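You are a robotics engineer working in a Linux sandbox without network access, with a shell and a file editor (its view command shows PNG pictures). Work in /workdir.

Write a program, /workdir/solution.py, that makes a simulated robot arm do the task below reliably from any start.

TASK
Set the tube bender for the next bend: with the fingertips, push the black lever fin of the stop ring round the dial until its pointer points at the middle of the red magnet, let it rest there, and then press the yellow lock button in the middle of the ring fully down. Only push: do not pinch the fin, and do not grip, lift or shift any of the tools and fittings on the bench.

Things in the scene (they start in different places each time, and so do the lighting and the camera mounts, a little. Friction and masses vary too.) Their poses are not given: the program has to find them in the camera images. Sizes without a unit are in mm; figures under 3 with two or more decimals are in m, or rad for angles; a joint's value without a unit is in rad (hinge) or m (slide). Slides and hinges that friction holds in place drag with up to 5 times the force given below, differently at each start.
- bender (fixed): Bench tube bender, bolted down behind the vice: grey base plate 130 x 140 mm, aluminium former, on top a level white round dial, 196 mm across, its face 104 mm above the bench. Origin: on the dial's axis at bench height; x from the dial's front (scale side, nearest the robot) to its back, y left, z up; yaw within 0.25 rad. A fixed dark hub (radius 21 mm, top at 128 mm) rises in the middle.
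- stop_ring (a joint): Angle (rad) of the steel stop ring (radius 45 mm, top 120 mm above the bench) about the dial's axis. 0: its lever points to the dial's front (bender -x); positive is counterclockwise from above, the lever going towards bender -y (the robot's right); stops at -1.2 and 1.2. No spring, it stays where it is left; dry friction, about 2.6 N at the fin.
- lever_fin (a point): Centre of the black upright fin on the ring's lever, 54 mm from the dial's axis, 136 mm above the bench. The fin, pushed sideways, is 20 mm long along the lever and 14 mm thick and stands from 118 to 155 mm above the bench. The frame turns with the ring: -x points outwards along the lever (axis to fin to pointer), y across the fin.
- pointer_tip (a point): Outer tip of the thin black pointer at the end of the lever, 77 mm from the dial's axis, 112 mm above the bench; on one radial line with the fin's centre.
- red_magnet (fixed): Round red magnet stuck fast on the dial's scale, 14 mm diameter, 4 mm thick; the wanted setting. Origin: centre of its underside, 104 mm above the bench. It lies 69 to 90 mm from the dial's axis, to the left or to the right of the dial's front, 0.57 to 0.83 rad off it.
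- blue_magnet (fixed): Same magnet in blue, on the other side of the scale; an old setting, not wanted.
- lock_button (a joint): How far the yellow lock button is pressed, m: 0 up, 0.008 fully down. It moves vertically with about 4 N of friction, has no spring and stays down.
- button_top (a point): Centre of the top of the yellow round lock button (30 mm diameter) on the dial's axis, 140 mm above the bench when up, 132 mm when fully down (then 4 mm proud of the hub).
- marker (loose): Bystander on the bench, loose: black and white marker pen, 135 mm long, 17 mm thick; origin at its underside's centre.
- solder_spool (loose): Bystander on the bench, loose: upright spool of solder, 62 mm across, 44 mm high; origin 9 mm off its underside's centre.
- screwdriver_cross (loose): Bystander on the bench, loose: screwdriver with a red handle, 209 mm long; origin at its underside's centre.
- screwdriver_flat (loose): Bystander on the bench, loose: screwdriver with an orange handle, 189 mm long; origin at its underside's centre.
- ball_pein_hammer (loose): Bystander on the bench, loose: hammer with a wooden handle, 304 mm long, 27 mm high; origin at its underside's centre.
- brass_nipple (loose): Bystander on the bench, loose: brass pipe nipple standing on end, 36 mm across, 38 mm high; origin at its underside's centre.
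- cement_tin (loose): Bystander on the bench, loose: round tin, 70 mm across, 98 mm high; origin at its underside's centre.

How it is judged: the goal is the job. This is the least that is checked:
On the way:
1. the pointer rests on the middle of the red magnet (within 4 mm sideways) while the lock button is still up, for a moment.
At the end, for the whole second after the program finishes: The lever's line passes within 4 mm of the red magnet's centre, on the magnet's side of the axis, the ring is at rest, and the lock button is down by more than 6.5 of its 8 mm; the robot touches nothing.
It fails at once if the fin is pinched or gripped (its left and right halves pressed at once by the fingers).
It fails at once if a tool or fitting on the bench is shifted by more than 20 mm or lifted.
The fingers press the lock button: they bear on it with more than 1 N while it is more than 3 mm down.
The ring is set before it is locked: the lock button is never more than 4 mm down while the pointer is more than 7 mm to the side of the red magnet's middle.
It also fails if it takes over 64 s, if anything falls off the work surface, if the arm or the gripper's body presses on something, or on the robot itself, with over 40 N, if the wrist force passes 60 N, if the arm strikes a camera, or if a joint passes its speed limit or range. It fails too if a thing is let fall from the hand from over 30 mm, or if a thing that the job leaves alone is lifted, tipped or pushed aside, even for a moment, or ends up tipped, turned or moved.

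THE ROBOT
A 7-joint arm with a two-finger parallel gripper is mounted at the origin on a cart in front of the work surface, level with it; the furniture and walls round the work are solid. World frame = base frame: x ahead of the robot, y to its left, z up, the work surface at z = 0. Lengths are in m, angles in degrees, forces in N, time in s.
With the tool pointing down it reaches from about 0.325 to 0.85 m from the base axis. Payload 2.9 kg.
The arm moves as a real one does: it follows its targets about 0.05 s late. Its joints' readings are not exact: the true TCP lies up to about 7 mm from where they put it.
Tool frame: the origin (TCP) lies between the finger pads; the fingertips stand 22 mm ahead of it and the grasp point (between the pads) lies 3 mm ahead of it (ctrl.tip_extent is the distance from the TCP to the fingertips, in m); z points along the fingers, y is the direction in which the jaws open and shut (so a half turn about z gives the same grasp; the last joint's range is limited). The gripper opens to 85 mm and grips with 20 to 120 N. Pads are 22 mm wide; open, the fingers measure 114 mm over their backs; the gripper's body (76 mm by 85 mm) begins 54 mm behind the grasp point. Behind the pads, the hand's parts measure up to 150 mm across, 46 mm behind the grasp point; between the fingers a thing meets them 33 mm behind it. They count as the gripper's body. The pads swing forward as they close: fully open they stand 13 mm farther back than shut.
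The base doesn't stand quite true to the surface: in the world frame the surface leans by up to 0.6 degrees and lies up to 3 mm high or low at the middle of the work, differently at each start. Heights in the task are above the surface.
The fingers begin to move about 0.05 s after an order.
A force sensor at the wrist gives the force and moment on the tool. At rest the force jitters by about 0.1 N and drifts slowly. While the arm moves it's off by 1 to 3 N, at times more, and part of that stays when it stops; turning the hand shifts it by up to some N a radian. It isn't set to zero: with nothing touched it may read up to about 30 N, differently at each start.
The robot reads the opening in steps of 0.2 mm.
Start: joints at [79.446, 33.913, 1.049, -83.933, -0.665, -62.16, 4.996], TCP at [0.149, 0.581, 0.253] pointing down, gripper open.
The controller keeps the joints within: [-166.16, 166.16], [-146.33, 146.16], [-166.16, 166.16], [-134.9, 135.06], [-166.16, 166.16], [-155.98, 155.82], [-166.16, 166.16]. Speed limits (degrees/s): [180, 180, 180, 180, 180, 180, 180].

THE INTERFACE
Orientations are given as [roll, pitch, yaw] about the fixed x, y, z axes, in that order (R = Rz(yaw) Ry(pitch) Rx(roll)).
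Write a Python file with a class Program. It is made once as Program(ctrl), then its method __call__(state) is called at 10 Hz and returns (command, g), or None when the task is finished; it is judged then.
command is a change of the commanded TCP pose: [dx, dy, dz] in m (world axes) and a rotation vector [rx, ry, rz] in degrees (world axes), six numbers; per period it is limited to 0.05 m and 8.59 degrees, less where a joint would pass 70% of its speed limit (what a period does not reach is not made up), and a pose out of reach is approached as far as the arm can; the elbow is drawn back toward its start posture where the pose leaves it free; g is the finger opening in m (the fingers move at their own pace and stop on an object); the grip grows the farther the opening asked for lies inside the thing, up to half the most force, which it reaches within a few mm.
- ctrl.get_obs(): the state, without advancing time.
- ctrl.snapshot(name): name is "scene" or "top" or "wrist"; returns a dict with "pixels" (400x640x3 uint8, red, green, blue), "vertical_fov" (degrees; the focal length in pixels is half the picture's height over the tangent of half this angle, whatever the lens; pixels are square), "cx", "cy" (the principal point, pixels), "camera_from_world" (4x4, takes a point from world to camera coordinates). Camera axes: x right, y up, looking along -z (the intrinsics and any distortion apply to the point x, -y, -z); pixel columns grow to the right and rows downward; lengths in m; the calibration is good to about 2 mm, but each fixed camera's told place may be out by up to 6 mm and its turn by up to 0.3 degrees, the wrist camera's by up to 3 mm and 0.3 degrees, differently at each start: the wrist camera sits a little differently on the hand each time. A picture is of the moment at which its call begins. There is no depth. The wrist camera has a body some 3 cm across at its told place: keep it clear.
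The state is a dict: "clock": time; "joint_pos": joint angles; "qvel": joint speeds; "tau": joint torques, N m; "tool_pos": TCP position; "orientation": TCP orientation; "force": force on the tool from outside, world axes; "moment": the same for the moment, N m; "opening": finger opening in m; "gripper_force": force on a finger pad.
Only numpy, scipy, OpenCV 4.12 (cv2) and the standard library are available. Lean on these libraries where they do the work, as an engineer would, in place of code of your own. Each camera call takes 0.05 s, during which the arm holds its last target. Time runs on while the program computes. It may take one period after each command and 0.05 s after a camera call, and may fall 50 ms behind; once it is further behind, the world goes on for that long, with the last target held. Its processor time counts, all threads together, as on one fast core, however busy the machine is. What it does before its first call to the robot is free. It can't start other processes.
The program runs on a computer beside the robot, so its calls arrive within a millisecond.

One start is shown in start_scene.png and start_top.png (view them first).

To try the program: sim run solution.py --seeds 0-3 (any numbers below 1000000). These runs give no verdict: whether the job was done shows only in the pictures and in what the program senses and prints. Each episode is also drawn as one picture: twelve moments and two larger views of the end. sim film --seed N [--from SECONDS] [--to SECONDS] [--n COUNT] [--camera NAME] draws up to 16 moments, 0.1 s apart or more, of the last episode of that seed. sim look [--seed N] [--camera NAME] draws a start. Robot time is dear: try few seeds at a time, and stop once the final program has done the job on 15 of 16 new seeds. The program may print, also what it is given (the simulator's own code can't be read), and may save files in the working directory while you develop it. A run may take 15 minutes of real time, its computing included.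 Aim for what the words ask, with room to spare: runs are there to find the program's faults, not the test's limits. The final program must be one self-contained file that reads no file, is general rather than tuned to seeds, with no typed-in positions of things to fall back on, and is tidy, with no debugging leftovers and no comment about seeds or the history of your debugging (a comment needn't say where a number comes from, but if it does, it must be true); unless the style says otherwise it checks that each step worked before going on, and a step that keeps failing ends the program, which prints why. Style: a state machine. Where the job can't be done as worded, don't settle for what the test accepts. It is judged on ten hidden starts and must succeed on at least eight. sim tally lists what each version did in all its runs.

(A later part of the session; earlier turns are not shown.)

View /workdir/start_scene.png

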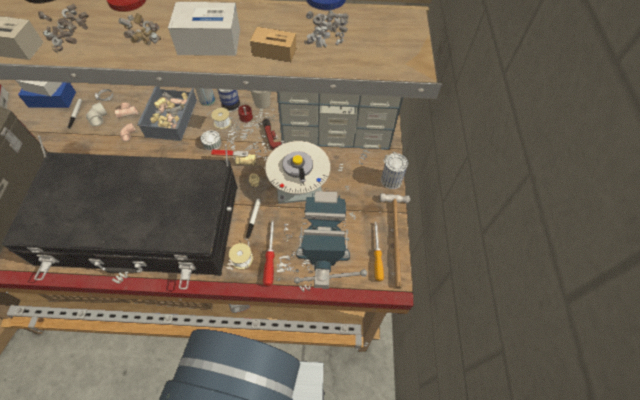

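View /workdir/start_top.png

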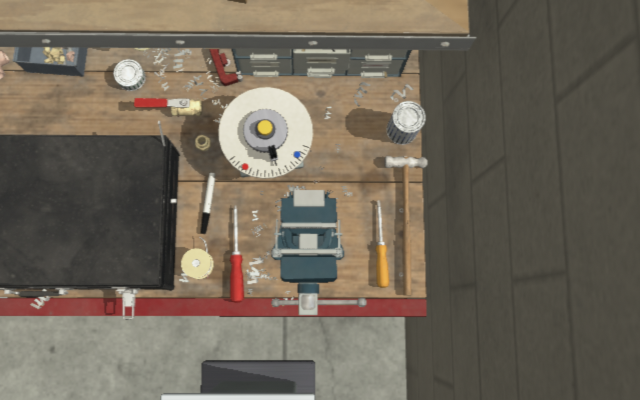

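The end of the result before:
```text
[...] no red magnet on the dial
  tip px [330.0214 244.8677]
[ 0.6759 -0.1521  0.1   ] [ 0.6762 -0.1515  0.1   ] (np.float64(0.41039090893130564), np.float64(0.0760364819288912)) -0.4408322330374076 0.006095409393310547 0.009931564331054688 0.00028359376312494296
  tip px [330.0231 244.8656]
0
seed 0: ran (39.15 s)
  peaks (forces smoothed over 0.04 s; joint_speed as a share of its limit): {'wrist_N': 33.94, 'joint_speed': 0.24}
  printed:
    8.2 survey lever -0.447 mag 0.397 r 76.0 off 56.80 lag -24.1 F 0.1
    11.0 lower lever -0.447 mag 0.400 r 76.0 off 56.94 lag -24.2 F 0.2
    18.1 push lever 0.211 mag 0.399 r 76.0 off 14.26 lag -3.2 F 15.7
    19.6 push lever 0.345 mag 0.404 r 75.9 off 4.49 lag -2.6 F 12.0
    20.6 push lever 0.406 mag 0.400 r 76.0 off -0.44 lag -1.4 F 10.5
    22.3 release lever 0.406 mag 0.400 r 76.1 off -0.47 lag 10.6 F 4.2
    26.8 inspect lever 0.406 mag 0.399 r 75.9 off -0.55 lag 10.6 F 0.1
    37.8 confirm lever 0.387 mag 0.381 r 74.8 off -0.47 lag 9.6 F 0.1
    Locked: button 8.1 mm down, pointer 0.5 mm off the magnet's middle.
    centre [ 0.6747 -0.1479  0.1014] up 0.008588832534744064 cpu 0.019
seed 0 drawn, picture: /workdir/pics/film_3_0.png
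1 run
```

```bash
cd /workdir; python3 -c "import matplotlib" ; cat > plot.py <<'E'
import pickle,sys,numpy as np,cv2
log,shots,c=pickle.load(open(f'logs/{int(sys.argv[1]):03d}.pkl','rb'))
np.set_printoptions(precision=1,suppress=True,linewidth=170)
for i,(st,w,tip,yaw,F) in enumerate(log[1:]):
    if w in sys.argv[2:]:
        m=st['tool_pos']-[0,0,.022]
        print(f"{st['clock']:.2f} {w} cmd",(log[i][2]-c)*1e3,'err',(m-log[i][2])*1e3,'F',F,f"yaw {st['orientation'][2]:.1f} open {st['opening']*1e3:.1f}")
ims=[s[1]['pixels'][50:330,140:540,::-1] for s in shots[1:]]
while len(ims)%3: ims.append(ims[0]*0)
cv2.imwrite('m.png',np.vstack([np.hstack(ims[i:i+3]) for i in range(0,len(ims),3)]))
E
python3 plot.py 0 lower push release press
```

View /workdir/m.png

View /workdir/pics/film_3_0.png

```text
8.15 lower cmd [-69.1  39.7 132.6] err [ 0.2 -0.1 -0.2] F [-0.1  0.   0. ] yaw -90.0 open 0.0
8.30 lower cmd [-69.1  39.7 132.5] err [ 0.2 -0.1  0.1] F [ 0.1 -0.1  0.1] yaw -90.1 open 0.0
8.40 lower cmd [-68.5  39.8 131.6] err [-0.  -0.2  0.6] F [-0.2 -0.4  0.3] yaw -90.4 open 0.0
8.50 lower cmd [-67.3  40.  129.7] err [-0.5 -0.2  2.4] F [-0.2  0.  -0.1] yaw -91.3 open 0.0
8.60 lower cmd [-65.3  40.4 126.4] err [-1.5 -0.8  5.7] F [-0.3 -0.5 -0.2] yaw -93.0 open 0.0
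8.70 lower cmd [-62.4  41.  121.9] err [-3.4 -1.5  7.3] F [-0.7 -1.   1.1] yaw -95.5 open 0.0
8.80 lower cmd [-58.8  41.7 116.2] err [-5.1 -3.4  6.4] F [-0.5 -0.3 -0.5] yaw -98.7 open 0.0
8.90 lower cmd [-54.8  42.4 109.7] err [-5.1 -4.   6.7] F [-1.1 -0.9 -0.1] yaw -102.7 open 0.0
9.00 lower cmd [-50.4  43.3 102.8] err [-5.3 -4.   6.5] F [-1.8 -1.   1. ] yaw -107.0 open 0.0
9.10 lower cmd [-46.1  44.1  95.9] err [-5.3 -3.9  6.1] F [-2.7 -0.3 -0. ] yaw -111.5 open 0.0
9.20 lower cmd [-42.   44.9  89.4] err [-5.2 -3.8  5.6] F [-2.  -0.7 -0.6] yaw -115.8 open 0.0
9.30 lower cmd [-38.4  45.6  83.7] err [-4.9 -3.7  4.8] F [-2.8 -0.  -0.7] yaw -119.7 open 0.0
9.40 lower cmd [-35.6  46.1  79.2] err [-4.6 -3.5  3.9] F [-3.7  0.4  0.8] yaw -122.9 open 0.0
9.50 lower cmd [-33.5  46.5  75.9] err [-4.1 -3.4  3. ] F [-3.4  0.8 -0. ] yaw -125.4 open 0.0
9.60 lower cmd [-32.3  46.7  74. ] err [-3.9 -3.9  2.5] F [-2.6  0.2  0.6] yaw -127.2 open 0.0
9.70 lower cmd [-31.8  46.8  73.1] err [-2.3 -4.1  2.3] F [-2.9  0.8 -0.1] yaw -128.2 open 0.0
9.80 lower cmd [-31.7  46.8  73. ] err [-1.8 -4.2  1.7] F [-3.3  0.5 -0.1] yaw -128.6 open 0.0
9.90 lower cmd [-31.7  46.8  73. ] err [-0.5 -1.4  1.2] F [-3.9  0.8 -0.1] yaw -128.7 open 0.0
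10.00 lower cmd [-31.7  46.8  73. ] err [ 1.   2.2 -0. ] F [-3.2  1.5 -0.6] yaw -128.3 open 0.0
10.10 lower cmd [-31.7  46.8  73. ] err [ 2.3  3.3 -0.2] F [-2.9  0.5  0.1] yaw -128.1 open 0.0
10.20 lower cmd [-31.7  46.8  73. ] err [ 3.4  4.2 -0.9] F [-3.2  1.4 -0.4] yaw -128.0 open 0.0
10.30 lower cmd [-31.7  46.8  73. ] err [ 2.2  2.2 -2.2] F [-3.1  0.3  0.5] yaw -128.2 open 0.0
10.40 lower cmd [-31.7  46.8  73. ] err [ 0.1  1.2 -4.3] F [-3.6  1.  -0.6] yaw -128.3 open 0.0
10.50 lower cmd [-31.7  46.8  73. ] err [ 0.1  0.5 -2.8] F [-3.   0.6  0.4] yaw -128.3 open 0.0
10.60 lower cmd [-31.7  46.8  73. ] err [ 0.5  0.  -0.9] F [-2.9  0.6  0.2] yaw -128.3 open 0.0
10.70 lower cmd [-31.7  46.8  73. ] err [ 0.6 -0.1 -0. ] F [-2.9  0.6  0.2] yaw -128.3 open 0.0
10.80 lower cmd [-31.7  46.8  73. ] err [ 0.4 -0.1 -0. ] F [-3.3  0.6 -0. ] yaw -128.3 open 0.0
10.90 lower cmd [-31.7  46.8  73. ] err [ 0.3 -0.1 -0.1] F [-3.1  0.8  0.1] yaw -128.3 open 0.0
11.00 lower cmd [-31.7  46.8  73. ] err [ 0.3 -0.1 -0.2] F [ 0.   0.1 -0.2] yaw -128.3 open 0.0
11.15 lower cmd [-31.7  46.8  73. ] err [ 0.3 -0.1  0. ] F [-0.2  0.1 -0.2] yaw -128.4 open 0.0
11.25 lower cmd [-31.7  46.8  72.6] err [ 0.3 -0.1  0.1] F [-0.2  0.  -0. ] yaw -128.3 open 0.0
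11.35 lower cmd [-31.6  46.8  71.9] err [ 0.3 -0.   0.4] F [-0.3  0.  -0. ] yaw -128.3 open 0.0
11.45 lower cmd [-31.6  46.8  70.6] err [ 0.3 -0.1  0.8] F [-0.2 -0.1 -0.4] yaw -128.3 open 0.0
11.55 lower cmd [-31.5  46.8  68.7] err [ 0.4 -0.1  1.6] F [-0.1  0.1 -0.1] yaw -128.3 open 0.0
11.65 lower cmd [-31.4  46.8  66.2] err [ 0.7 -0.1  2.9] F [-0.   0.1  0.4] yaw -128.3 open 0.0
11.75 lower cmd [-31.3  46.8  63.1] err [ 1.1 -0.1  4.6] F [ 0.1 -0.5  0.1] yaw -128.3 open 0.0
11.85 lower cmd [-31.2  46.8  59.7] err [ 1.6 -0.2  6.7] F [-0.4 -0.2  0.3] yaw -128.3 open 0.0
11.95 lower cmd [-31.   46.8  55.9] err [ 2.  -0.3  7.2] F [ 1.1 -0.5  0.1] yaw -128.3 open 0.0
12.05 lower cmd [-30.9  46.8  52. ] err [ 1.  -0.1  4.6] F [-0.2  0.3 -0.8] yaw -128.4 open 0.0
12.15 lower cmd [-30.7  46.8  48.1] err [0.3 0.  2.5] F [ 0.5 -0.1 -0.4] yaw -128.4 open 0.0
12.25 lower cmd [-30.6  46.8  44.3] err [ 0.1 -0.   1.6] F [-0.1  0.7 -0.1] yaw -128.4 open 0.0
12.35 lower cmd [-30.4  46.8  40.9] err [ 0.2 -0.1  1.4] F [ 0.2  0.4 -0.3] yaw -128.4 open 0.0
12.45 lower cmd [-30.3  46.8  37.8] err [ 0.2 -0.1  1.3] F [-0.8  0.2  0.4] yaw -128.4 open 0.0
12.55 lower cmd [-30.2  46.8  35.3] err [ 0.2 -0.1  1. ] F [-0.2  0.5  0.3] yaw -128.4 open 0.0
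12.65 lower cmd [-30.1  46.8  33.4] err [ 0.2 -0.   0.7] F [-0.1  0.2  0.1] yaw -128.4 open 0.0
12.75 lower cmd [-30.1  46.8  32.1] err [ 0.2 -0.1  0.4] F [-0.5 -0.1  0.2] yaw -128.4 open 0.0
12.85 lower cmd [-30.   46.8  31.4] err [ 0.2 -0.1  0.2] F [-0.2  0.1  0. ] yaw -128.4 open 0.0
12.95 lower cmd [-30.   46.8  31. ] err [ 0.3 -0.1  0. ] F [-0.1 -0.1  0.2] yaw -128.4 open 0.0
13.05 lower cmd [-30.   46.8  31. ] err [ 0.2 -0.1 -0.3] F [-0.  -0.1  0.1] yaw -128.4 open 0.0
13.15 lower cmd [-30.   46.8  31. ] err [ 0.1 -0.  -0.7] F [ 0.2 -0.1  0. ] yaw -128.4 open 0.0
13.25 lower cmd [-30.   46.8  31. ] err [-0.1 -0.  -1. ] F [-0.1  0.1  0.1] yaw -128.4 open 0.0
13.35 lower cmd [-30.   46.8  31. ] err [-0.2 -0.  -1.4] F [-0.  -0.   0.2] yaw -128.4 open 0.0
13.45 lower cmd [-30.   46.8  31. ] err [-0.3 -0.  -1.7] F [-0.3  0.2  0.2] yaw -128.4 open 0.0
13.55 lower cmd [-30.   46.8  31. ] err [-0.4 -0.  -2. ] F [-0.3  0.2  0.1] yaw -128.4 open 0.0
13.65 lower cmd [-30.   46.8  31. ] err [-0.5  0.  -2.3] F [-0.3  0.1 -0. ] yaw -128.4 open 0.0
13.75 lower cmd [-30.   46.8  31. ] err [-0.6  0.  -2.6] F [-0.3  0.1  0.1] yaw -128.4 open 0.0
13.85 lower cmd [-30.   46.8  31. ] err [-0.7  0.  -2.8] F [-0.2  0.1  0.1] yaw -128.4 open 0.0
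13.95 lower cmd [-30.   46.8  31. ] err [-0.8  0.  -3.1] F [-0.4  0.   0. ] yaw -128.4 open 0.0
14.05 lower cmd [-30.   46.8  31. ] err [-0.6  0.  -2.2] F [-0.5  0.4 -0. ] yaw -128.4 open 0.0
14.15 lower cmd [-30.   46.8  31. ] err [ 0.1 -0.1 -0.7] F [-0.2  0.6  0.1] yaw -128.4 open 0.0
14.25 lower cmd [-30.   46.8  31. ] err [ 0.3 -0.1 -0.1] F [-0.1  0.   0.1] yaw -128.4 open 0.0
14.35 lower cmd [-30.   46.8  31. ] err [ 0.2 -0.1 -0.1] F [-0.2  0.   0. ] yaw -128.4 open 0.0
14.45 lower cmd [-30.   46.8  31. ] err [ 0.2 -0.1 -0.2] F [-0.2  0.  -0. ] yaw -128.4 open 0.0
14.55 push cmd [-30.   46.8  31. ] err [ 0.2 -0.1 -0.2] F [-0.  0. -0.] yaw -128.4 open 0.0
14.65 push cmd [-30.   46.8  31. ] err [ 0.2 -0.1 -0.1] F [-0.  -0.1 -0.1] yaw -128.4 open 0.0
14.75 push cmd [-30.1  46.7  31. ] err [ 0.3 -0.  -0.1] F [-0.  -0.1 -0.1] yaw -128.3 open 0.0
14.85 push cmd [-30.4  46.6  31. ] err [ 0.4  0.1 -0.1] F [-0.  -0.  -0.1] yaw -128.3 open 0.0
14.95 push cmd [-30.7  46.3  31. ] err [ 0.5  0.1 -0.1] F [-0.  -0.1 -0.2] yaw -127.8 open 0.0
15.05 push cmd [-31.4  45.9  31. ] err [ 0.6  0.2 -0.1] F [-0.  -0.3  0.3] yaw -127.2 open 0.0
15.15 push cmd [-32.2  45.3  31. ] err [ 0.7  0.3 -0.1] F [-0.3  0.4 -0.1] yaw -126.3 open 0.0
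15.25 push cmd [-33.2  44.5  31. ] err [ 0.8  0.3 -0.1] F [ 0.5  0.2 -0.1] yaw -125.1 open 0.0
15.35 push cmd [-34.5  43.5  31. ] err [ 0.9  0.4 -0. ] F [ 0.7 -0.5 -0.5] yaw -123.6 open 0.0
15.45 push cmd [-36.   42.3  31. ] err [ 1.   0.5 -0. ] F [1.  0.3 0.4] yaw -121.8 open 0.0
15.55 push cmd [-37.6  40.8  31. ] err [1.1 0.6 0. ] F [ 0.6 -1.  -0.3] yaw -119.7 open 0.0
15.65 push cmd [-39.4  39.2  31. ] err [1.1 0.7 0.1] F [ 1.7 -1.3 -0.4] yaw -117.4 open 0.0
15.75 push cmd [-41.2  37.2  31. ] err [1.2 0.8 0.2] F [ 2.  -0.7 -0.1] yaw -114.8 open 0.0
15.85 push cmd [-43.   35.1  31. ] err [1.9 2.2 0.2] F [3.9 4.7 0.3] yaw -112.0 open 0.0
15.95 push cmd [-44.8  32.7  31. ] err [3.2 4.8 0.2] F [ 6.  10.2  0.5] yaw -109.0 open -0.0
16.05 push cmd [-46.6  30.2  31. ] err [3.3 5.9 0.2] F [5.7 9.4 0.8] yaw -105.9 open -0.0
16.15 push cmd [-48.2  27.5  31. ] err [2.8 5.9 0.2] F [ 5.1 10.5  0.7] yaw -102.8 open -0.0
16.25 push cmd [-49.7  24.7  31. ] err [2.3 5.9 0.1] F [ 4.  10.   1.7] yaw -99.7 open 0.0
16.35 push cmd [-51.  22.  31.] err [1.8 5.9 0.1] F [ 3.  10.3  2.1] yaw -96.6 open 0.0
16.45 push cmd [-52.1  19.2  31. ] err [1.3 5.8 0.1] F [ 1.1 10.4  2.6] yaw -93.5 open 0.0
16.55 push cmd [-53.1  16.5  31. ] err [0.9 5.6 0. ] F [ 1.  11.1  2.7] yaw -90.6 open 0.0
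16.65 push cmd [-53.8  14.   31. ] err [ 0.5  5.4 -0. ] F [ 0.9 10.7  3.4] yaw -87.9 open 0.0
16.75 push cmd [-54.4  11.6  31. ] err [ 0.1  5.2 -0. ] F [ 0.3 10.9  3.6] yaw -85.3 open 0.0
16.85 push cmd [-54.8   9.5  31. ] err [-0.2  4.9 -0.1] F [ 0.5 10.3  4. ] yaw -83.0 open 0.0
16.95 push cmd [-55.2   7.6  31. ] err [-0.4  4.6 -0.1] F [-0.2  9.9  3.7] yaw -81.0 open 0.0
17.05 push cmd [-55.4   6.   31. ] err [-0.6  4.3 -0.1] F [-0.5  9.9  4.7] yaw -79.2 open 0.0
17.15 push cmd [-55.5   4.7  31. ] err [-0.8  4.  -0.1] F [-1.4 10.6  5.3] yaw -77.8 open 0.0
17.25 push cmd [-55.6   3.7  31. ] err [-0.9  3.9 -0.1] F [-1.1  9.9  4.6] yaw -76.6 open 0.0
17.35 push cmd [-55.7   2.9  31. ] err [-1.   4.4 -0.1] F [-1.5  9.8  4.4] yaw -75.6 open 0.0
17.45 push cmd [-55.7   2.5  31. ] err [-1.1  4.9 -0.2] F [-2.4  9.9  5. ] yaw -74.8 open 0.0
17.55 push cmd [-55.7   2.2  31. ] err [-1.2  5.1 -0.2] F [-2.7 10.3  5. ] yaw -74.3 open 0.0
17.65 push cmd [-55.7   2.1  31. ] err [-1.3  3.7 -0.1] F [ 2.1 10.8 -0.5] yaw -74.1 open 0.0
17.75 push cmd [-55.7   2.1  31. ] err [-1.5  2.6 -0. ] F [ 8.4 10.8 -5.1] yaw -74.1 open -0.0
17.85 push cmd [-55.7   2.1  31. ] err [-1.8  2.3  0.2] F [ 9.9 10.9 -6.6] yaw -74.1 open -0.0
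17.95 push cmd [-55.7   2.1  31. ] err [-2.   2.2  0.5] F [ 8.1 11.  -8.7] yaw -74.1 open -0.0
18.05 push cmd [-55.7   2.1  31. ] err [-2.3  2.1  1. ] F [ 6.8 10.5 -9.4] yaw -74.2 open -0.0
18.20 push cmd [-55.7   2.   31. ] err [-2.4  2.   1.4] F [  6.1  10.2 -10.1] yaw -74.1 open -0.0
18.30 push cmd [-55.7   1.8  31. ] err [-2.5  2.   1.9] F [  5.1  10.2 -10.4] yaw -74.0 open -0.0
18.40 push cmd [-55.7   1.4  31. ] err [-2.5  2.1  2.2] F [  4.4  10.4 -10.4] yaw -73.7 open -0.0
18.50 push cmd [-55.8   0.6  31. ] err [-2.5  2.3  2.4] F [  3.5   9.9 -11.3] yaw -73.1 open -0.0
18.60 push cmd [-55.8  -0.3  31. ] err [-2.6  3.1  2.4] F [  1.8  10.3 -11.2] yaw -72.2 open 0.0
18.70 push cmd [-55.8  -1.4  31. ] err [-2.8  4.1  2.5] F [  1.3   9.8 -11. ] yaw -71.1 open 0.0
18.80 push cmd [-55.8  -2.5  31. ] err [-3.   5.1  2.5] F [ -0.5  10.3 -10.5] yaw -70.0 open 0.0
18.90 push cmd [-55.7  -3.4  31. ] err [-3.1  5.9  2.5] F [ -1.7   9.5 -10.7] yaw -68.9 open 0.0
19.00 push cmd [-55.7  -4.2  31. ] err [-3.3  6.5  2.4] F [-4.4  8.8 -7. ] yaw -68.0 open 0.0
19.10 push cmd [-55.7  -4.7  31. ] err [-3.3  6.4  2.3] F [-7.2  8.5 -2.3] yaw -67.4 open 0.0
19.20 push cmd [-55.6  -4.9  31. ] err [-3.2  5.9  2.3] F [-8.2  8.9 -2.5] yaw -67.0 open 0.0
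19.30 push cmd [-55.6  -4.9  31. ] err [-3.1  4.4  2.3] F [-5.9  8.6 -4.4] yaw -66.9 open 0.0
19.40 push cmd [-55.6  -4.9  31. ] err [-3.   3.4  2.3] F [-4.6  8.7 -5.5] yaw -67.0 open 0.0
19.50 push cmd [-55.6  -4.9  31. ] err [-2.8  2.3  2.3] F [-2.6  9.2 -6. ] yaw -67.1 open 0.0
19.60 push cmd [-55.6  -4.9  31. ] err [-2.6  1.3  2.3] F [-0.9  9.6 -7.2] yaw -67.2 open 0.0
19.75 push cmd [-55.6  -5.   31. ] err [-2.5  0.6  2.3] F [-0.4  9.5 -7.4] yaw -67.2 open 0.0
19.85 push cmd [-55.6  -5.4  31. ] err [-2.6  0.9  2.3] F [-1.3  9.4 -7.2] yaw -67.0 open 0.0
19.95 push cmd [-55.6  -6.   31. ] err [-2.6  1.   2.3] F [-1.7  8.7 -6.4] yaw -66.5 open 0.0
20.05 push cmd [-55.5  -6.6  31. ] err [-2.7  1.5  2.3] F [-3.5  8.6 -5.7] yaw -65.8 open 0.0
20.15 push cmd [-55.5  -7.   31. ] err [-2.7  1.3  2.3] F [-3.6  8.3 -5.3] yaw -65.3 open 0.0
20.25 push cmd [-55.4  -7.1  31. ] err [-2.6  0.8  2.3] F [-3.3  8.8 -5.4] yaw -65.1 open 0.0
20.35 push cmd [-55.4  -7.1  31. ] err [-2.4  0.   2.3] F [-1.7  8.9 -6.8] yaw -65.1 open 0.0
20.45 push cmd [-55.4  -7.1  31. ] err [-2.4 -0.   2.3] F [-2.1  8.  -6.7] yaw -65.1 open 0.0
20.55 release cmd [-55.4  -7.1  31. ] err [-2.4 -0.   2.3] F [-2.4  8.1 -6.3] yaw -65.1 open 0.0
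20.70 release cmd [-55.5  -7.   31. ] err [-2.4 -0.1  2.3] F [-2.5  8.2 -6. ] yaw -65.2 open 0.0
20.80 release cmd [-55.5  -6.5  31. ] err [-2.3 -0.6  2.3] F [-2.   7.3 -6.7] yaw -65.3 open 0.0
20.90 release cmd [-55.6  -5.5  31. ] err [-2.  -1.6  2.4] F [-0.4  5.2 -7.1] yaw -66.0 open 0.0
21.00 release cmd [-55.7  -3.8  31. ] err [-1.3 -2.9  3.2] F [ 0.7  2.7 -3.5] yaw -67.4 open 0.0
21.10 release cmd [-55.8  -1.8  31. ] err [-0.2 -4.2  4.2] F [ 3.7  0.6 -0.8] yaw -69.3 open -0.0
21.20 release cmd [-55.8   0.3  31. ] err [ 0.8 -4.9  4.8] F [ 5.  -0.9  0.7] yaw -71.4 open 0.0
21.30 release cmd [-55.7   2.3  31. ] err [ 0.8 -4.5  4.6] F [ 4.3  0.3 -0.3] yaw -73.4 open 0.0
21.40 release cmd [-55.6   3.9  31. ] err [ 1.  -4.1  4.5] F [ 4.2  0.1 -0.1] yaw -75.3 open 0.0
21.50 release cmd [-55.5   5.   31. ] err [ 2.2 -3.2  3.6] F [ 4.7 -0.6 -0.3] yaw -76.8 open 0.0
21.60 release cmd [-55.4   5.5  31. ] err [ 1.  -1.6  1.6] F [ 4.3 -0.2  0. ] yaw -77.6 open 0.0
21.70 release cmd [-55.4   5.5  31. ] err [ 0.6 -0.5  0.2] F [ 4.  -0.7 -0.2] yaw -77.9 open 0.0
21.80 release cmd [-55.4   5.5  31. ] err [ 0.5 -0.3 -0.1] F [ 4.3 -0.5 -0.1] yaw -77.9 open 0.0
21.90 release cmd [-55.4   5.5  31. ] err [ 0.5 -0.2  0. ] F [ 4.2 -0.6  0.1] yaw -78.0 open 0.0
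22.00 release cmd [-55.4   5.5  31. ] err [ 0.4 -0.1  0.1] F [ 4.1 -0.5  0.2] yaw -78.0 open 0.0
22.10 release cmd [-55.4   5.5  31. ] err [ 0.4 -0.1  0. ] F [ 4.2 -0.6  0.3] yaw -78.0 open 0.0
22.20 release cmd [-55.4   5.5  31. ] err [ 0.3 -0.1 -0.1] F [ 4.2 -0.6 -0. ] yaw -78.0 open 0.0
22.30 release cmd [-55.4   5.5  31. ] err [ 0.3 -0.1 -0.1] F [ 4.2 -0.5 -0. ] yaw -78.0 open 0.0
22.45 release cmd [-55.4   5.5  31.1] err [ 0.3 -0.  -0.2] F [ 4.2 -0.5  0.1] yaw -78.0 open 0.0
22.55 release cmd [-55.4   5.5  32. ] err [ 0.1 -0.  -1. ] F [ 4.1 -0.7 -0.3] yaw -78.0 open 0.0
22.65 release cmd [-55.4   5.5  33.9] err [-0.3  0.  -2.6] F [ 3.9 -0.7  0.1] yaw -78.0 open 0.0
22.75 release cmd [-55.4   5.5  37.1] err [-1.1  0.1 -5.3] F [ 4.1 -0.5  0. ] yaw -78.0 open 0.0
22.85 release cmd [-55.4   5.5  41.3] err [-2.1  0.2 -8.4] F [ 4.6 -0.3 -1.1] yaw -78.0 open 0.0
22.95 release cmd [-55.4   5.5  46.5] err [-1.9  0.  -7.7] F [ 3.2 -0.  -0.5] yaw -78.0 open 0.0
23.05 release cmd [-55.4   5.5  52. ] err [-0.7 -0.4 -4.8] F [ 3.2 -1.   1. ] yaw -78.0 open 0.0
23.15 release cmd [-55.4   5.5  57.5] err [-0.1 -0.7 -2.5] F [ 4.  -0.2  0.4] yaw -78.0 open 0.0
23.25 release cmd [-55.4   5.5  62.7] err [-0.1 -0.8 -1.6] F [ 4.1 -0.7  0.3] yaw -78.1 open 0.0
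23.35 release cmd [-55.4   5.5  66.9] err [-0.3 -0.9 -1.2] F [ 4.2 -0.6  0.1] yaw -78.1 open 0.0
23.45 release cmd [-55.4   5.5  70.1] err [ 0.2  0.4 -0.9] F [ 3.8 -0.6  0.2] yaw -78.0 open 0.0
23.55 release cmd [-55.4   5.5  72. ] err [ 0.5  1.4 -0.6] F [ 4.5 -0.4  0.1] yaw -77.9 open 0.0
23.65 release cmd [-55.4   5.5  72.9] err [ 0.5  1.7 -0.2] F [ 3.9 -0.9 -0.2] yaw -77.9 open 0.0
26.75 press cmd [ 8.  17.9 73. ] err [-0.1 -0.  -0.2] F [-0.  -0.1  0. ] yaw -110.0 open 0.0
26.90 press cmd [ 7.8 17.7 73. ] err [-0.1  0.2 -0.1] F [-0.1  0.   0.1] yaw -110.0 open 0.0
27.00 press cmd [ 7.2 16.1 73. ] err [ 0.8  1.2 -0.2] F [-0.1  0.2  0.3] yaw -110.0 open 0.0
27.10 press cmd [ 5.8 13.  73. ] err [ 1.2  2.  -0.2] F [ 0.9  0.5 -0. ] yaw -110.1 open 0.0
27.20 press cmd [ 4.  9. 73.] err [ 1.2  2.  -0.1] F [-0.6 -0.   0.4] yaw -110.1 open 0.0
27.30 press cmd [ 2.2  4.9 73. ] err [1.  1.4 0.1] F [ 0.5 -0.1 -0.7] yaw -110.1 open 0.0
27.40 press cmd [ 0.8  1.9 73. ] err [0.7 0.6 0.1] F [-0.  -0.1  0.4] yaw -110.1 open 0.0
27.50 press cmd [ 0.1  0.3 73. ] err [ 0.3 -0.2  0.1] F [0.1 0.3 0.7] yaw -110.1 open 0.0
27.60 press cmd [ 0.  0. 73.] err [ 0.2 -0.5  0.1] F [-0.   0.   0.3] yaw -110.1 open 0.0
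27.70 press cmd [ 0.   0.  72.9] err [0.3 0.  0. ] F [0.  0.2 0.1] yaw -110.0 open 0.0
27.80 press cmd [ 0.   0.  72.1] err [0.4 0.2 0.4] F [0.2 0.4 0.3] yaw -109.9 open 0.0
27.90 press cmd [ 0.   0.  70.5] err [0.5 0.1 1.4] F [ 0.2 -0.2  0.1] yaw -109.9 open 0.0
28.00 press cmd [ 0.   0.  67.8] err [ 0.8 -0.1  3.2] F [0.1 0.1 0.3] yaw -109.8 open 0.0
28.10 press cmd [ 0.   0.  64.3] err [ 1.3 -0.2  5.5] F [0.4 0.  0.4] yaw -109.9 open 0.0
28.20 press cmd [ 0.   0.  60.2] err [ 2.  -0.4  8.2] F [-0.3  0.2  0.4] yaw -109.9 open 0.0
28.30 press cmd [ 0.   0.  55.8] err [ 2.  -0.4  7.6] F [-0.3  0.6  0.8] yaw -110.0 open 0.0
28.40 press cmd [ 0.   0.  51.7] err [ 0.8 -0.1  4.2] F [-0.4 -0.1  0.6] yaw -110.0 open 0.0
28.50 press cmd [ 0.   0.  48.2] err [0.2 0.  1.7] F [-0.7 -0.3 -0.1] yaw -110.0 open 0.0
28.60 press cmd [ 0.   0.  45.5] err [ 0.1 -0.   0.8] F [ 0.3  0.  -0.6] yaw -110.0 open 0.0
28.70 press cmd [ 0.   0.  43.9] err [ 0.2 -0.1  0.4] F [0.2 0.2 0.5] yaw -110.0 open 0.0
28.80 press cmd [ 0.   0.  43.1] err [ 0.3 -0.1  0.2] F [0.1 0.1 0.3] yaw -110.0 open 0.0
28.90 press cmd [ 0.  0. 43.] err [ 0.3 -0.1  0.1] F [-0.   0.1  0.2] yaw -110.0 open 0.0
29.00 press cmd [ 0.  0. 43.] err [ 0.3 -0.1 -0.1] F [0.3 0.2 0.4] yaw -110.0 open 0.0
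29.10 press cmd [ 0.  0. 43.] err [ 0.2 -0.1 -0.3] F [0.1 0.2 0.3] yaw -110.0 open 0.0
29.20 press cmd [ 0.  0. 43.] err [ 0.1 -0.  -0.5] F [ 0.1 -0.1  0.3] yaw -110.0 open 0.0
29.30 press cmd [ 0.  0. 43.] err [ 0.1 -0.  -0.7] F [-0.1  0.  -0.1] yaw -110.0 open 0.0
29.40 press cmd [ 0.   0.  42.6] err [ 0.1 -0.  -0.5] F [-0.2 -0.1 -0. ] yaw -110.0 open 0.0
29.50 press cmd [ 0.   0.  42.2] err [ 0.1 -0.  -0.3] F [-0.1  0.3 -0. ] yaw -110.0 open 0.0
29.60 press cmd [ 0.   0.  41.8] err [ 0.2 -0.  -0.2] F [-0.2  0.1 -0.2] yaw -110.0 open 0.0
29.70 press cmd [ 0.   0.  41.4] err [ 0.2 -0.1  0. ] F [ 0.1  0.  -0.4] yaw -110.0 open 0.0
29.80 press cmd [ 0.  0. 41.] err [ 0.3 -0.1  0.2] F [-0.1  0.2 -0. ] yaw -110.0 open 0.0
29.90 press cmd [ 0.   0.  40.6] err [ 0.3 -0.1  0.4] F [ 0.   0.2 -0.3] yaw -110.0 open 0.0
30.00 press cmd [ 0.   0.  40.2] err [ 0.4 -0.1  0.6] F [-0.1  0.1 -0.3] yaw -110.0 open 0.0
30.10 press cmd [ 0.   0.  39.8] err [ 0.4 -0.1  0.7] F [-0.1 -0.1  0.1] yaw -110.0 open 0.0
30.20 press cmd [ 0.   0.  39.4] err [ 0.5 -0.1  0.9] F [-0.  -0.  -0.1] yaw -110.0 open 0.0
30.30 press cmd [ 0.  0. 39.] err [ 0.6 -0.1  1.1] F [ 0.1  0.  -0.1] yaw -110.0 open 0.0
30.40 press cmd [ 0.   0.  38.6] err [ 0.6 -0.2  1.2] F [ 0.3 -0.   0.2] yaw -110.0 open 0.0
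30.50 press cmd [ 0.   0.  38.2] err [ 0.2 -0.   0. ] F [ 0.1  0.1 -0.3] yaw -110.0 open 0.0
30.60 press cmd [ 0.   0.  37.8] err [ 0.1 -0.  -0.3] F [ 0.1 -0.2  0. ] yaw -110.0 open 0.0
30.70 press cmd [ 0.   0.  37.4] err [ 0.2 -0.  -0.2] F [-0.1  0.1 -0.1] yaw -110.0 open 0.0
30.80 press cmd [ 0.  0. 37.] err [ 0.3 -0.1  0.1] F [-0.1  0.1 -0.1] yaw -110.0 open 0.0
30.90 press cmd [ 0.   0.  36.6] err [ 0.3 -0.1  0.1] F [-0.  -0.1  0.1] yaw -110.0 open 0.0
31.00 press cmd [ 0.   0.  36.2] err [ 0.3 -0.1  0.1] F [-0.2 -0.   0.1] yaw -110.0 open 0.0
31.10 press cmd [ 0.   0.  35.8] err [ 0.3 -0.1  0.1] F [-0.1 -0.1  0.2] yaw -110.0 open 0.0
31.20 press cmd [ 0.   0.  35.4] err [ 0.2 -0.1  0.1] F [-0.   0.2  1.5] yaw -110.0 open 0.0
31.30 press cmd [ 0.  0. 35.] err [ 0.3 -0.1  0.5] F [-1.1  0.8  4.7] yaw -110.0 open 0.0
31.40 press cmd [ 0.   0.  34.6] err [ 0.3 -0.1  0.9] F [-2.   1.3  7.6] yaw -110.0 open 0.0
31.50 press cmd [ 0.   0.  34.2] err [ 0.3 -0.1  1.2] F [-2.8  1.9 10.3] yaw -110.0 open 0.0
31.60 press cmd [ 0.   0.  33.8] err [ 0.4 -0.1  1.5] F [-3.1  1.7 10.7] yaw -110.0 open 0.0
31.70 press cmd [ 0.   0.  33.4] err [ 0.3 -0.1  1.5] F [-3.1  2.  10.7] yaw -110.0 open 0.0
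31.80 press cmd [ 0.  0. 33.] err [ 0.3 -0.1  1.4] F [-3.   1.9 10.7] yaw -110.0 open 0.0
31.90 press cmd [ 0.   0.  32.6] err [ 0.3 -0.1  1.4] F [-3.1  1.9 10.5] yaw -110.0 open 0.0
32.00 press cmd [ 0.   0.  32.2] err [ 0.3 -0.1  1.4] F [-3.1  1.9 10.6] yaw -110.0 open 0.0
32.10 press cmd [ 0.   0.  31.8] err [ 0.3 -0.1  1.4] F [-3.1  2.  10.6] yaw -110.0 open 0.0
32.20 press cmd [ 0.   0.  31.4] err [ 0.3 -0.1  1.4] F [-3.1  1.9 10.7] yaw -110.0 open 0.0
32.30 press cmd [ 0.  0. 31.] err [ 0.3 -0.1  1.4] F [-2.9  1.9 10.6] yaw -110.0 open 0.0
32.40 press cmd [ 0.   0.  30.6] err [ 0.3 -0.1  1.4] F [-3.2  2.2 10.7] yaw -110.0 open 0.0
32.50 press cmd [ 0.   0.  30.2] err [ 0.3 -0.1  1.4] F [-3.2  2.4 10.8] yaw -110.0 open 0.0
32.60 press cmd [ 0.   0.  29.8] err [ 0.3 -0.1  1.4] F [-3.3  1.8 10.8] yaw -110.0 open 0.0
32.70 press cmd [ 0.   0.  29.4] err [ 0.3 -0.1  1.4] F [-3.1  2.  10.8] yaw -110.0 open 0.0
32.80 press cmd [ 0.  0. 29.] err [ 0.3 -0.1  1.4] F [-3.2  1.9 10.7] yaw -110.0 open 0.0
32.90 press cmd [ 0.   0.  28.6] err [ 0.3 -0.1  1.4] F [-3.3  2.  10.8] yaw -110.0 open 0.0
33.00 press cmd [ 0.   0.  28.2] err [ 0.3 -0.1  1.4] F [-3.5  1.9 10.9] yaw -110.0 open 0.0
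33.10 press cmd [ 0.   0.  27.8] err [ 0.3 -0.1  1.4] F [-3.3  2.2 11. ] yaw -110.0 open 0.0
33.20 press cmd [ 0.   0.  27.4] err [ 0.3 -0.1  1.4] F [-3.1  2.1 10.8] yaw -110.0 open 0.0
33.30 press cmd [ 0.  0. 27.] err [ 0.3 -0.1  1.4] F [-3.2  2.2 10.7] yaw -110.0 open 0.0
33.40 press cmd [ 0.   0.  26.6] err [ 0.3 -0.1  1.4] F [-3.3  2.2 10.8] yaw -110.0 open 0.0
33.50 press cmd [ 0.   0.  26.2] err [ 0.3 -0.1  1.4] F [-3.2  2.3 10.9] yaw -110.0 open 0.0
33.60 press cmd [ 0.   0.  25.8] err [ 0.3 -0.1  1.6] F [-3.7  2.4 12.2] yaw -110.0 open 0.0
33.70 press cmd [ 0.   0.  25.4] err [ 0.3 -0.1  2. ] F [-4.6  3.1 16.2] yaw -110.0 open 0.0
33.80 press cmd [ 0.  0. 25.] err [ 0.4 -0.1  2.4] F [-5.4  3.5 18.8] yaw -110.0 open 0.0
33.90 press cmd [ 0.   0.  24.6] err [ 0.4 -0.1  2.7] F [-6.2  4.  21.4] yaw -110.0 open 0.0
34.00 press cmd [ 0.   0.  24.2] err [ 0.4 -0.1  3.1] F [-7.   4.5 24.2] yaw -110.0 open 0.0
34.10 press cmd [ 0.   0.  23.8] err [ 0.5 -0.1  3.5] F [-7.9  5.1 26.7] yaw -110.0 open 0.0
34.20 press cmd [ 0.   0.  23.4] err [ 0.5 -0.2  3.9] F [-8.7  5.6 29.4] yaw -110.0 open 0.0
34.30 press cmd [ 0.   0.  23.4] err [ 0.5 -0.2  3.9] F [-9.1  5.8 30.7] yaw -110.0 open 0.0
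34.40 press cmd [ 0.   0.  23.4] err [ 0.5 -0.2  3.9] F [-9.1  5.7 30.7] yaw -110.0 open 0.0
34.50 press cmd [ 0.   0.  23.4] err [ 0.5 -0.2  3.9] F [-9.3  5.7 30.9] yaw -110.0 open 0.0
34.60 press cmd [ 0.   0.  23.5] err [ 0.5 -0.2  3.8] F [-9.4  5.6 30.9] yaw -110.0 open 0.0
34.70 press cmd [ 0.  0. 24.] err [ 0.5 -0.2  3.3] F [-9.4  5.5 31. ] yaw -110.0 open 0.0
34.80 press cmd [ 0.   0.  25.2] err [ 0.5 -0.1  2.1] F [-9.7  5.3 31. ] yaw -110.0 open 0.0
34.90 press cmd [ 0.   0.  27.2] err [ 0.5 -0.1  0.1] F [-10.    4.7  31.3] yaw -110.0 open 0.0
35.00 press cmd [ 0.   0.  30.1] err [ 0.6 -0.1 -2.8] F [-10.2   4.1  31.4] yaw -110.0 open 0.0
35.10 press cmd [ 0.   0.  33.8] err [ 0.5 -0.1 -6.6] F [-8.9  3.7 30.8] yaw -109.9 open 0.0
35.20 press cmd [ 0.   0.  38.2] err [  0.1   0.1 -10.9] F [ 2.4 -0.6  9.6] yaw -110.0 open 0.0
35.30 press cmd [ 0.   0.  43.1] err [ -3.1   0.8 -15.1] F [-1.3 -0.2  0.3] yaw -110.0 open 0.0
35.40 press cmd [ 0.   0.  48.2] err [ -4.1   0.9 -13.8] F [-0.5  0.2 -1.1] yaw -110.0 open 0.0
35.50 press cmd [ 0.   0.  53.3] err [-1.1 -0.  -8. ] F [-0.2 -0.6  0.9] yaw -110.0 open 0.0
35.60 press cmd [ 0.   0.  58.2] err [ 0.2 -0.3 -4. ] F [-0.1 -0.   0.1] yaw -110.0 open 0.0
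35.70 press cmd [ 0.   0.  62.6] err [ 0.3 -0.3 -2.4] F [-0.2 -0.1 -0.2] yaw -110.0 open 0.0
35.80 press cmd [ 0.   0.  66.3] err [ 0.2 -0.3 -1.9] F [ 0.3  0.1 -0.3] yaw -110.0 open 0.0
35.90 press cmd [ 0.   0.  69.2] err [ 0.2 -0.3 -1.6] F [ 0.  -0.2  0.3] yaw -110.0 open 0.0
36.00 press cmd [ 0.   0.  71.2] err [ 0.2 -0.3 -1. ] F [ 0.1 -0.1  0.3] yaw -110.0 open 0.0
36.10 press cmd [ 0.   0.  72.4] err [ 0.3 -0.3 -0.6] F [ 0.  -0.1  0.1] yaw -110.0 open 0.0
36.20 press cmd [ 0.   0.  72.9] err [ 0.3 -0.3 -0.2] F [-0.1 -0.2 -0. ] yaw -110.0 open 0.0
Traceback (most recent call last):
  File "<string>", line 1, in <module>
    import matplotlib
ModuleNotFoundError: No module named 'matplotlib'
```

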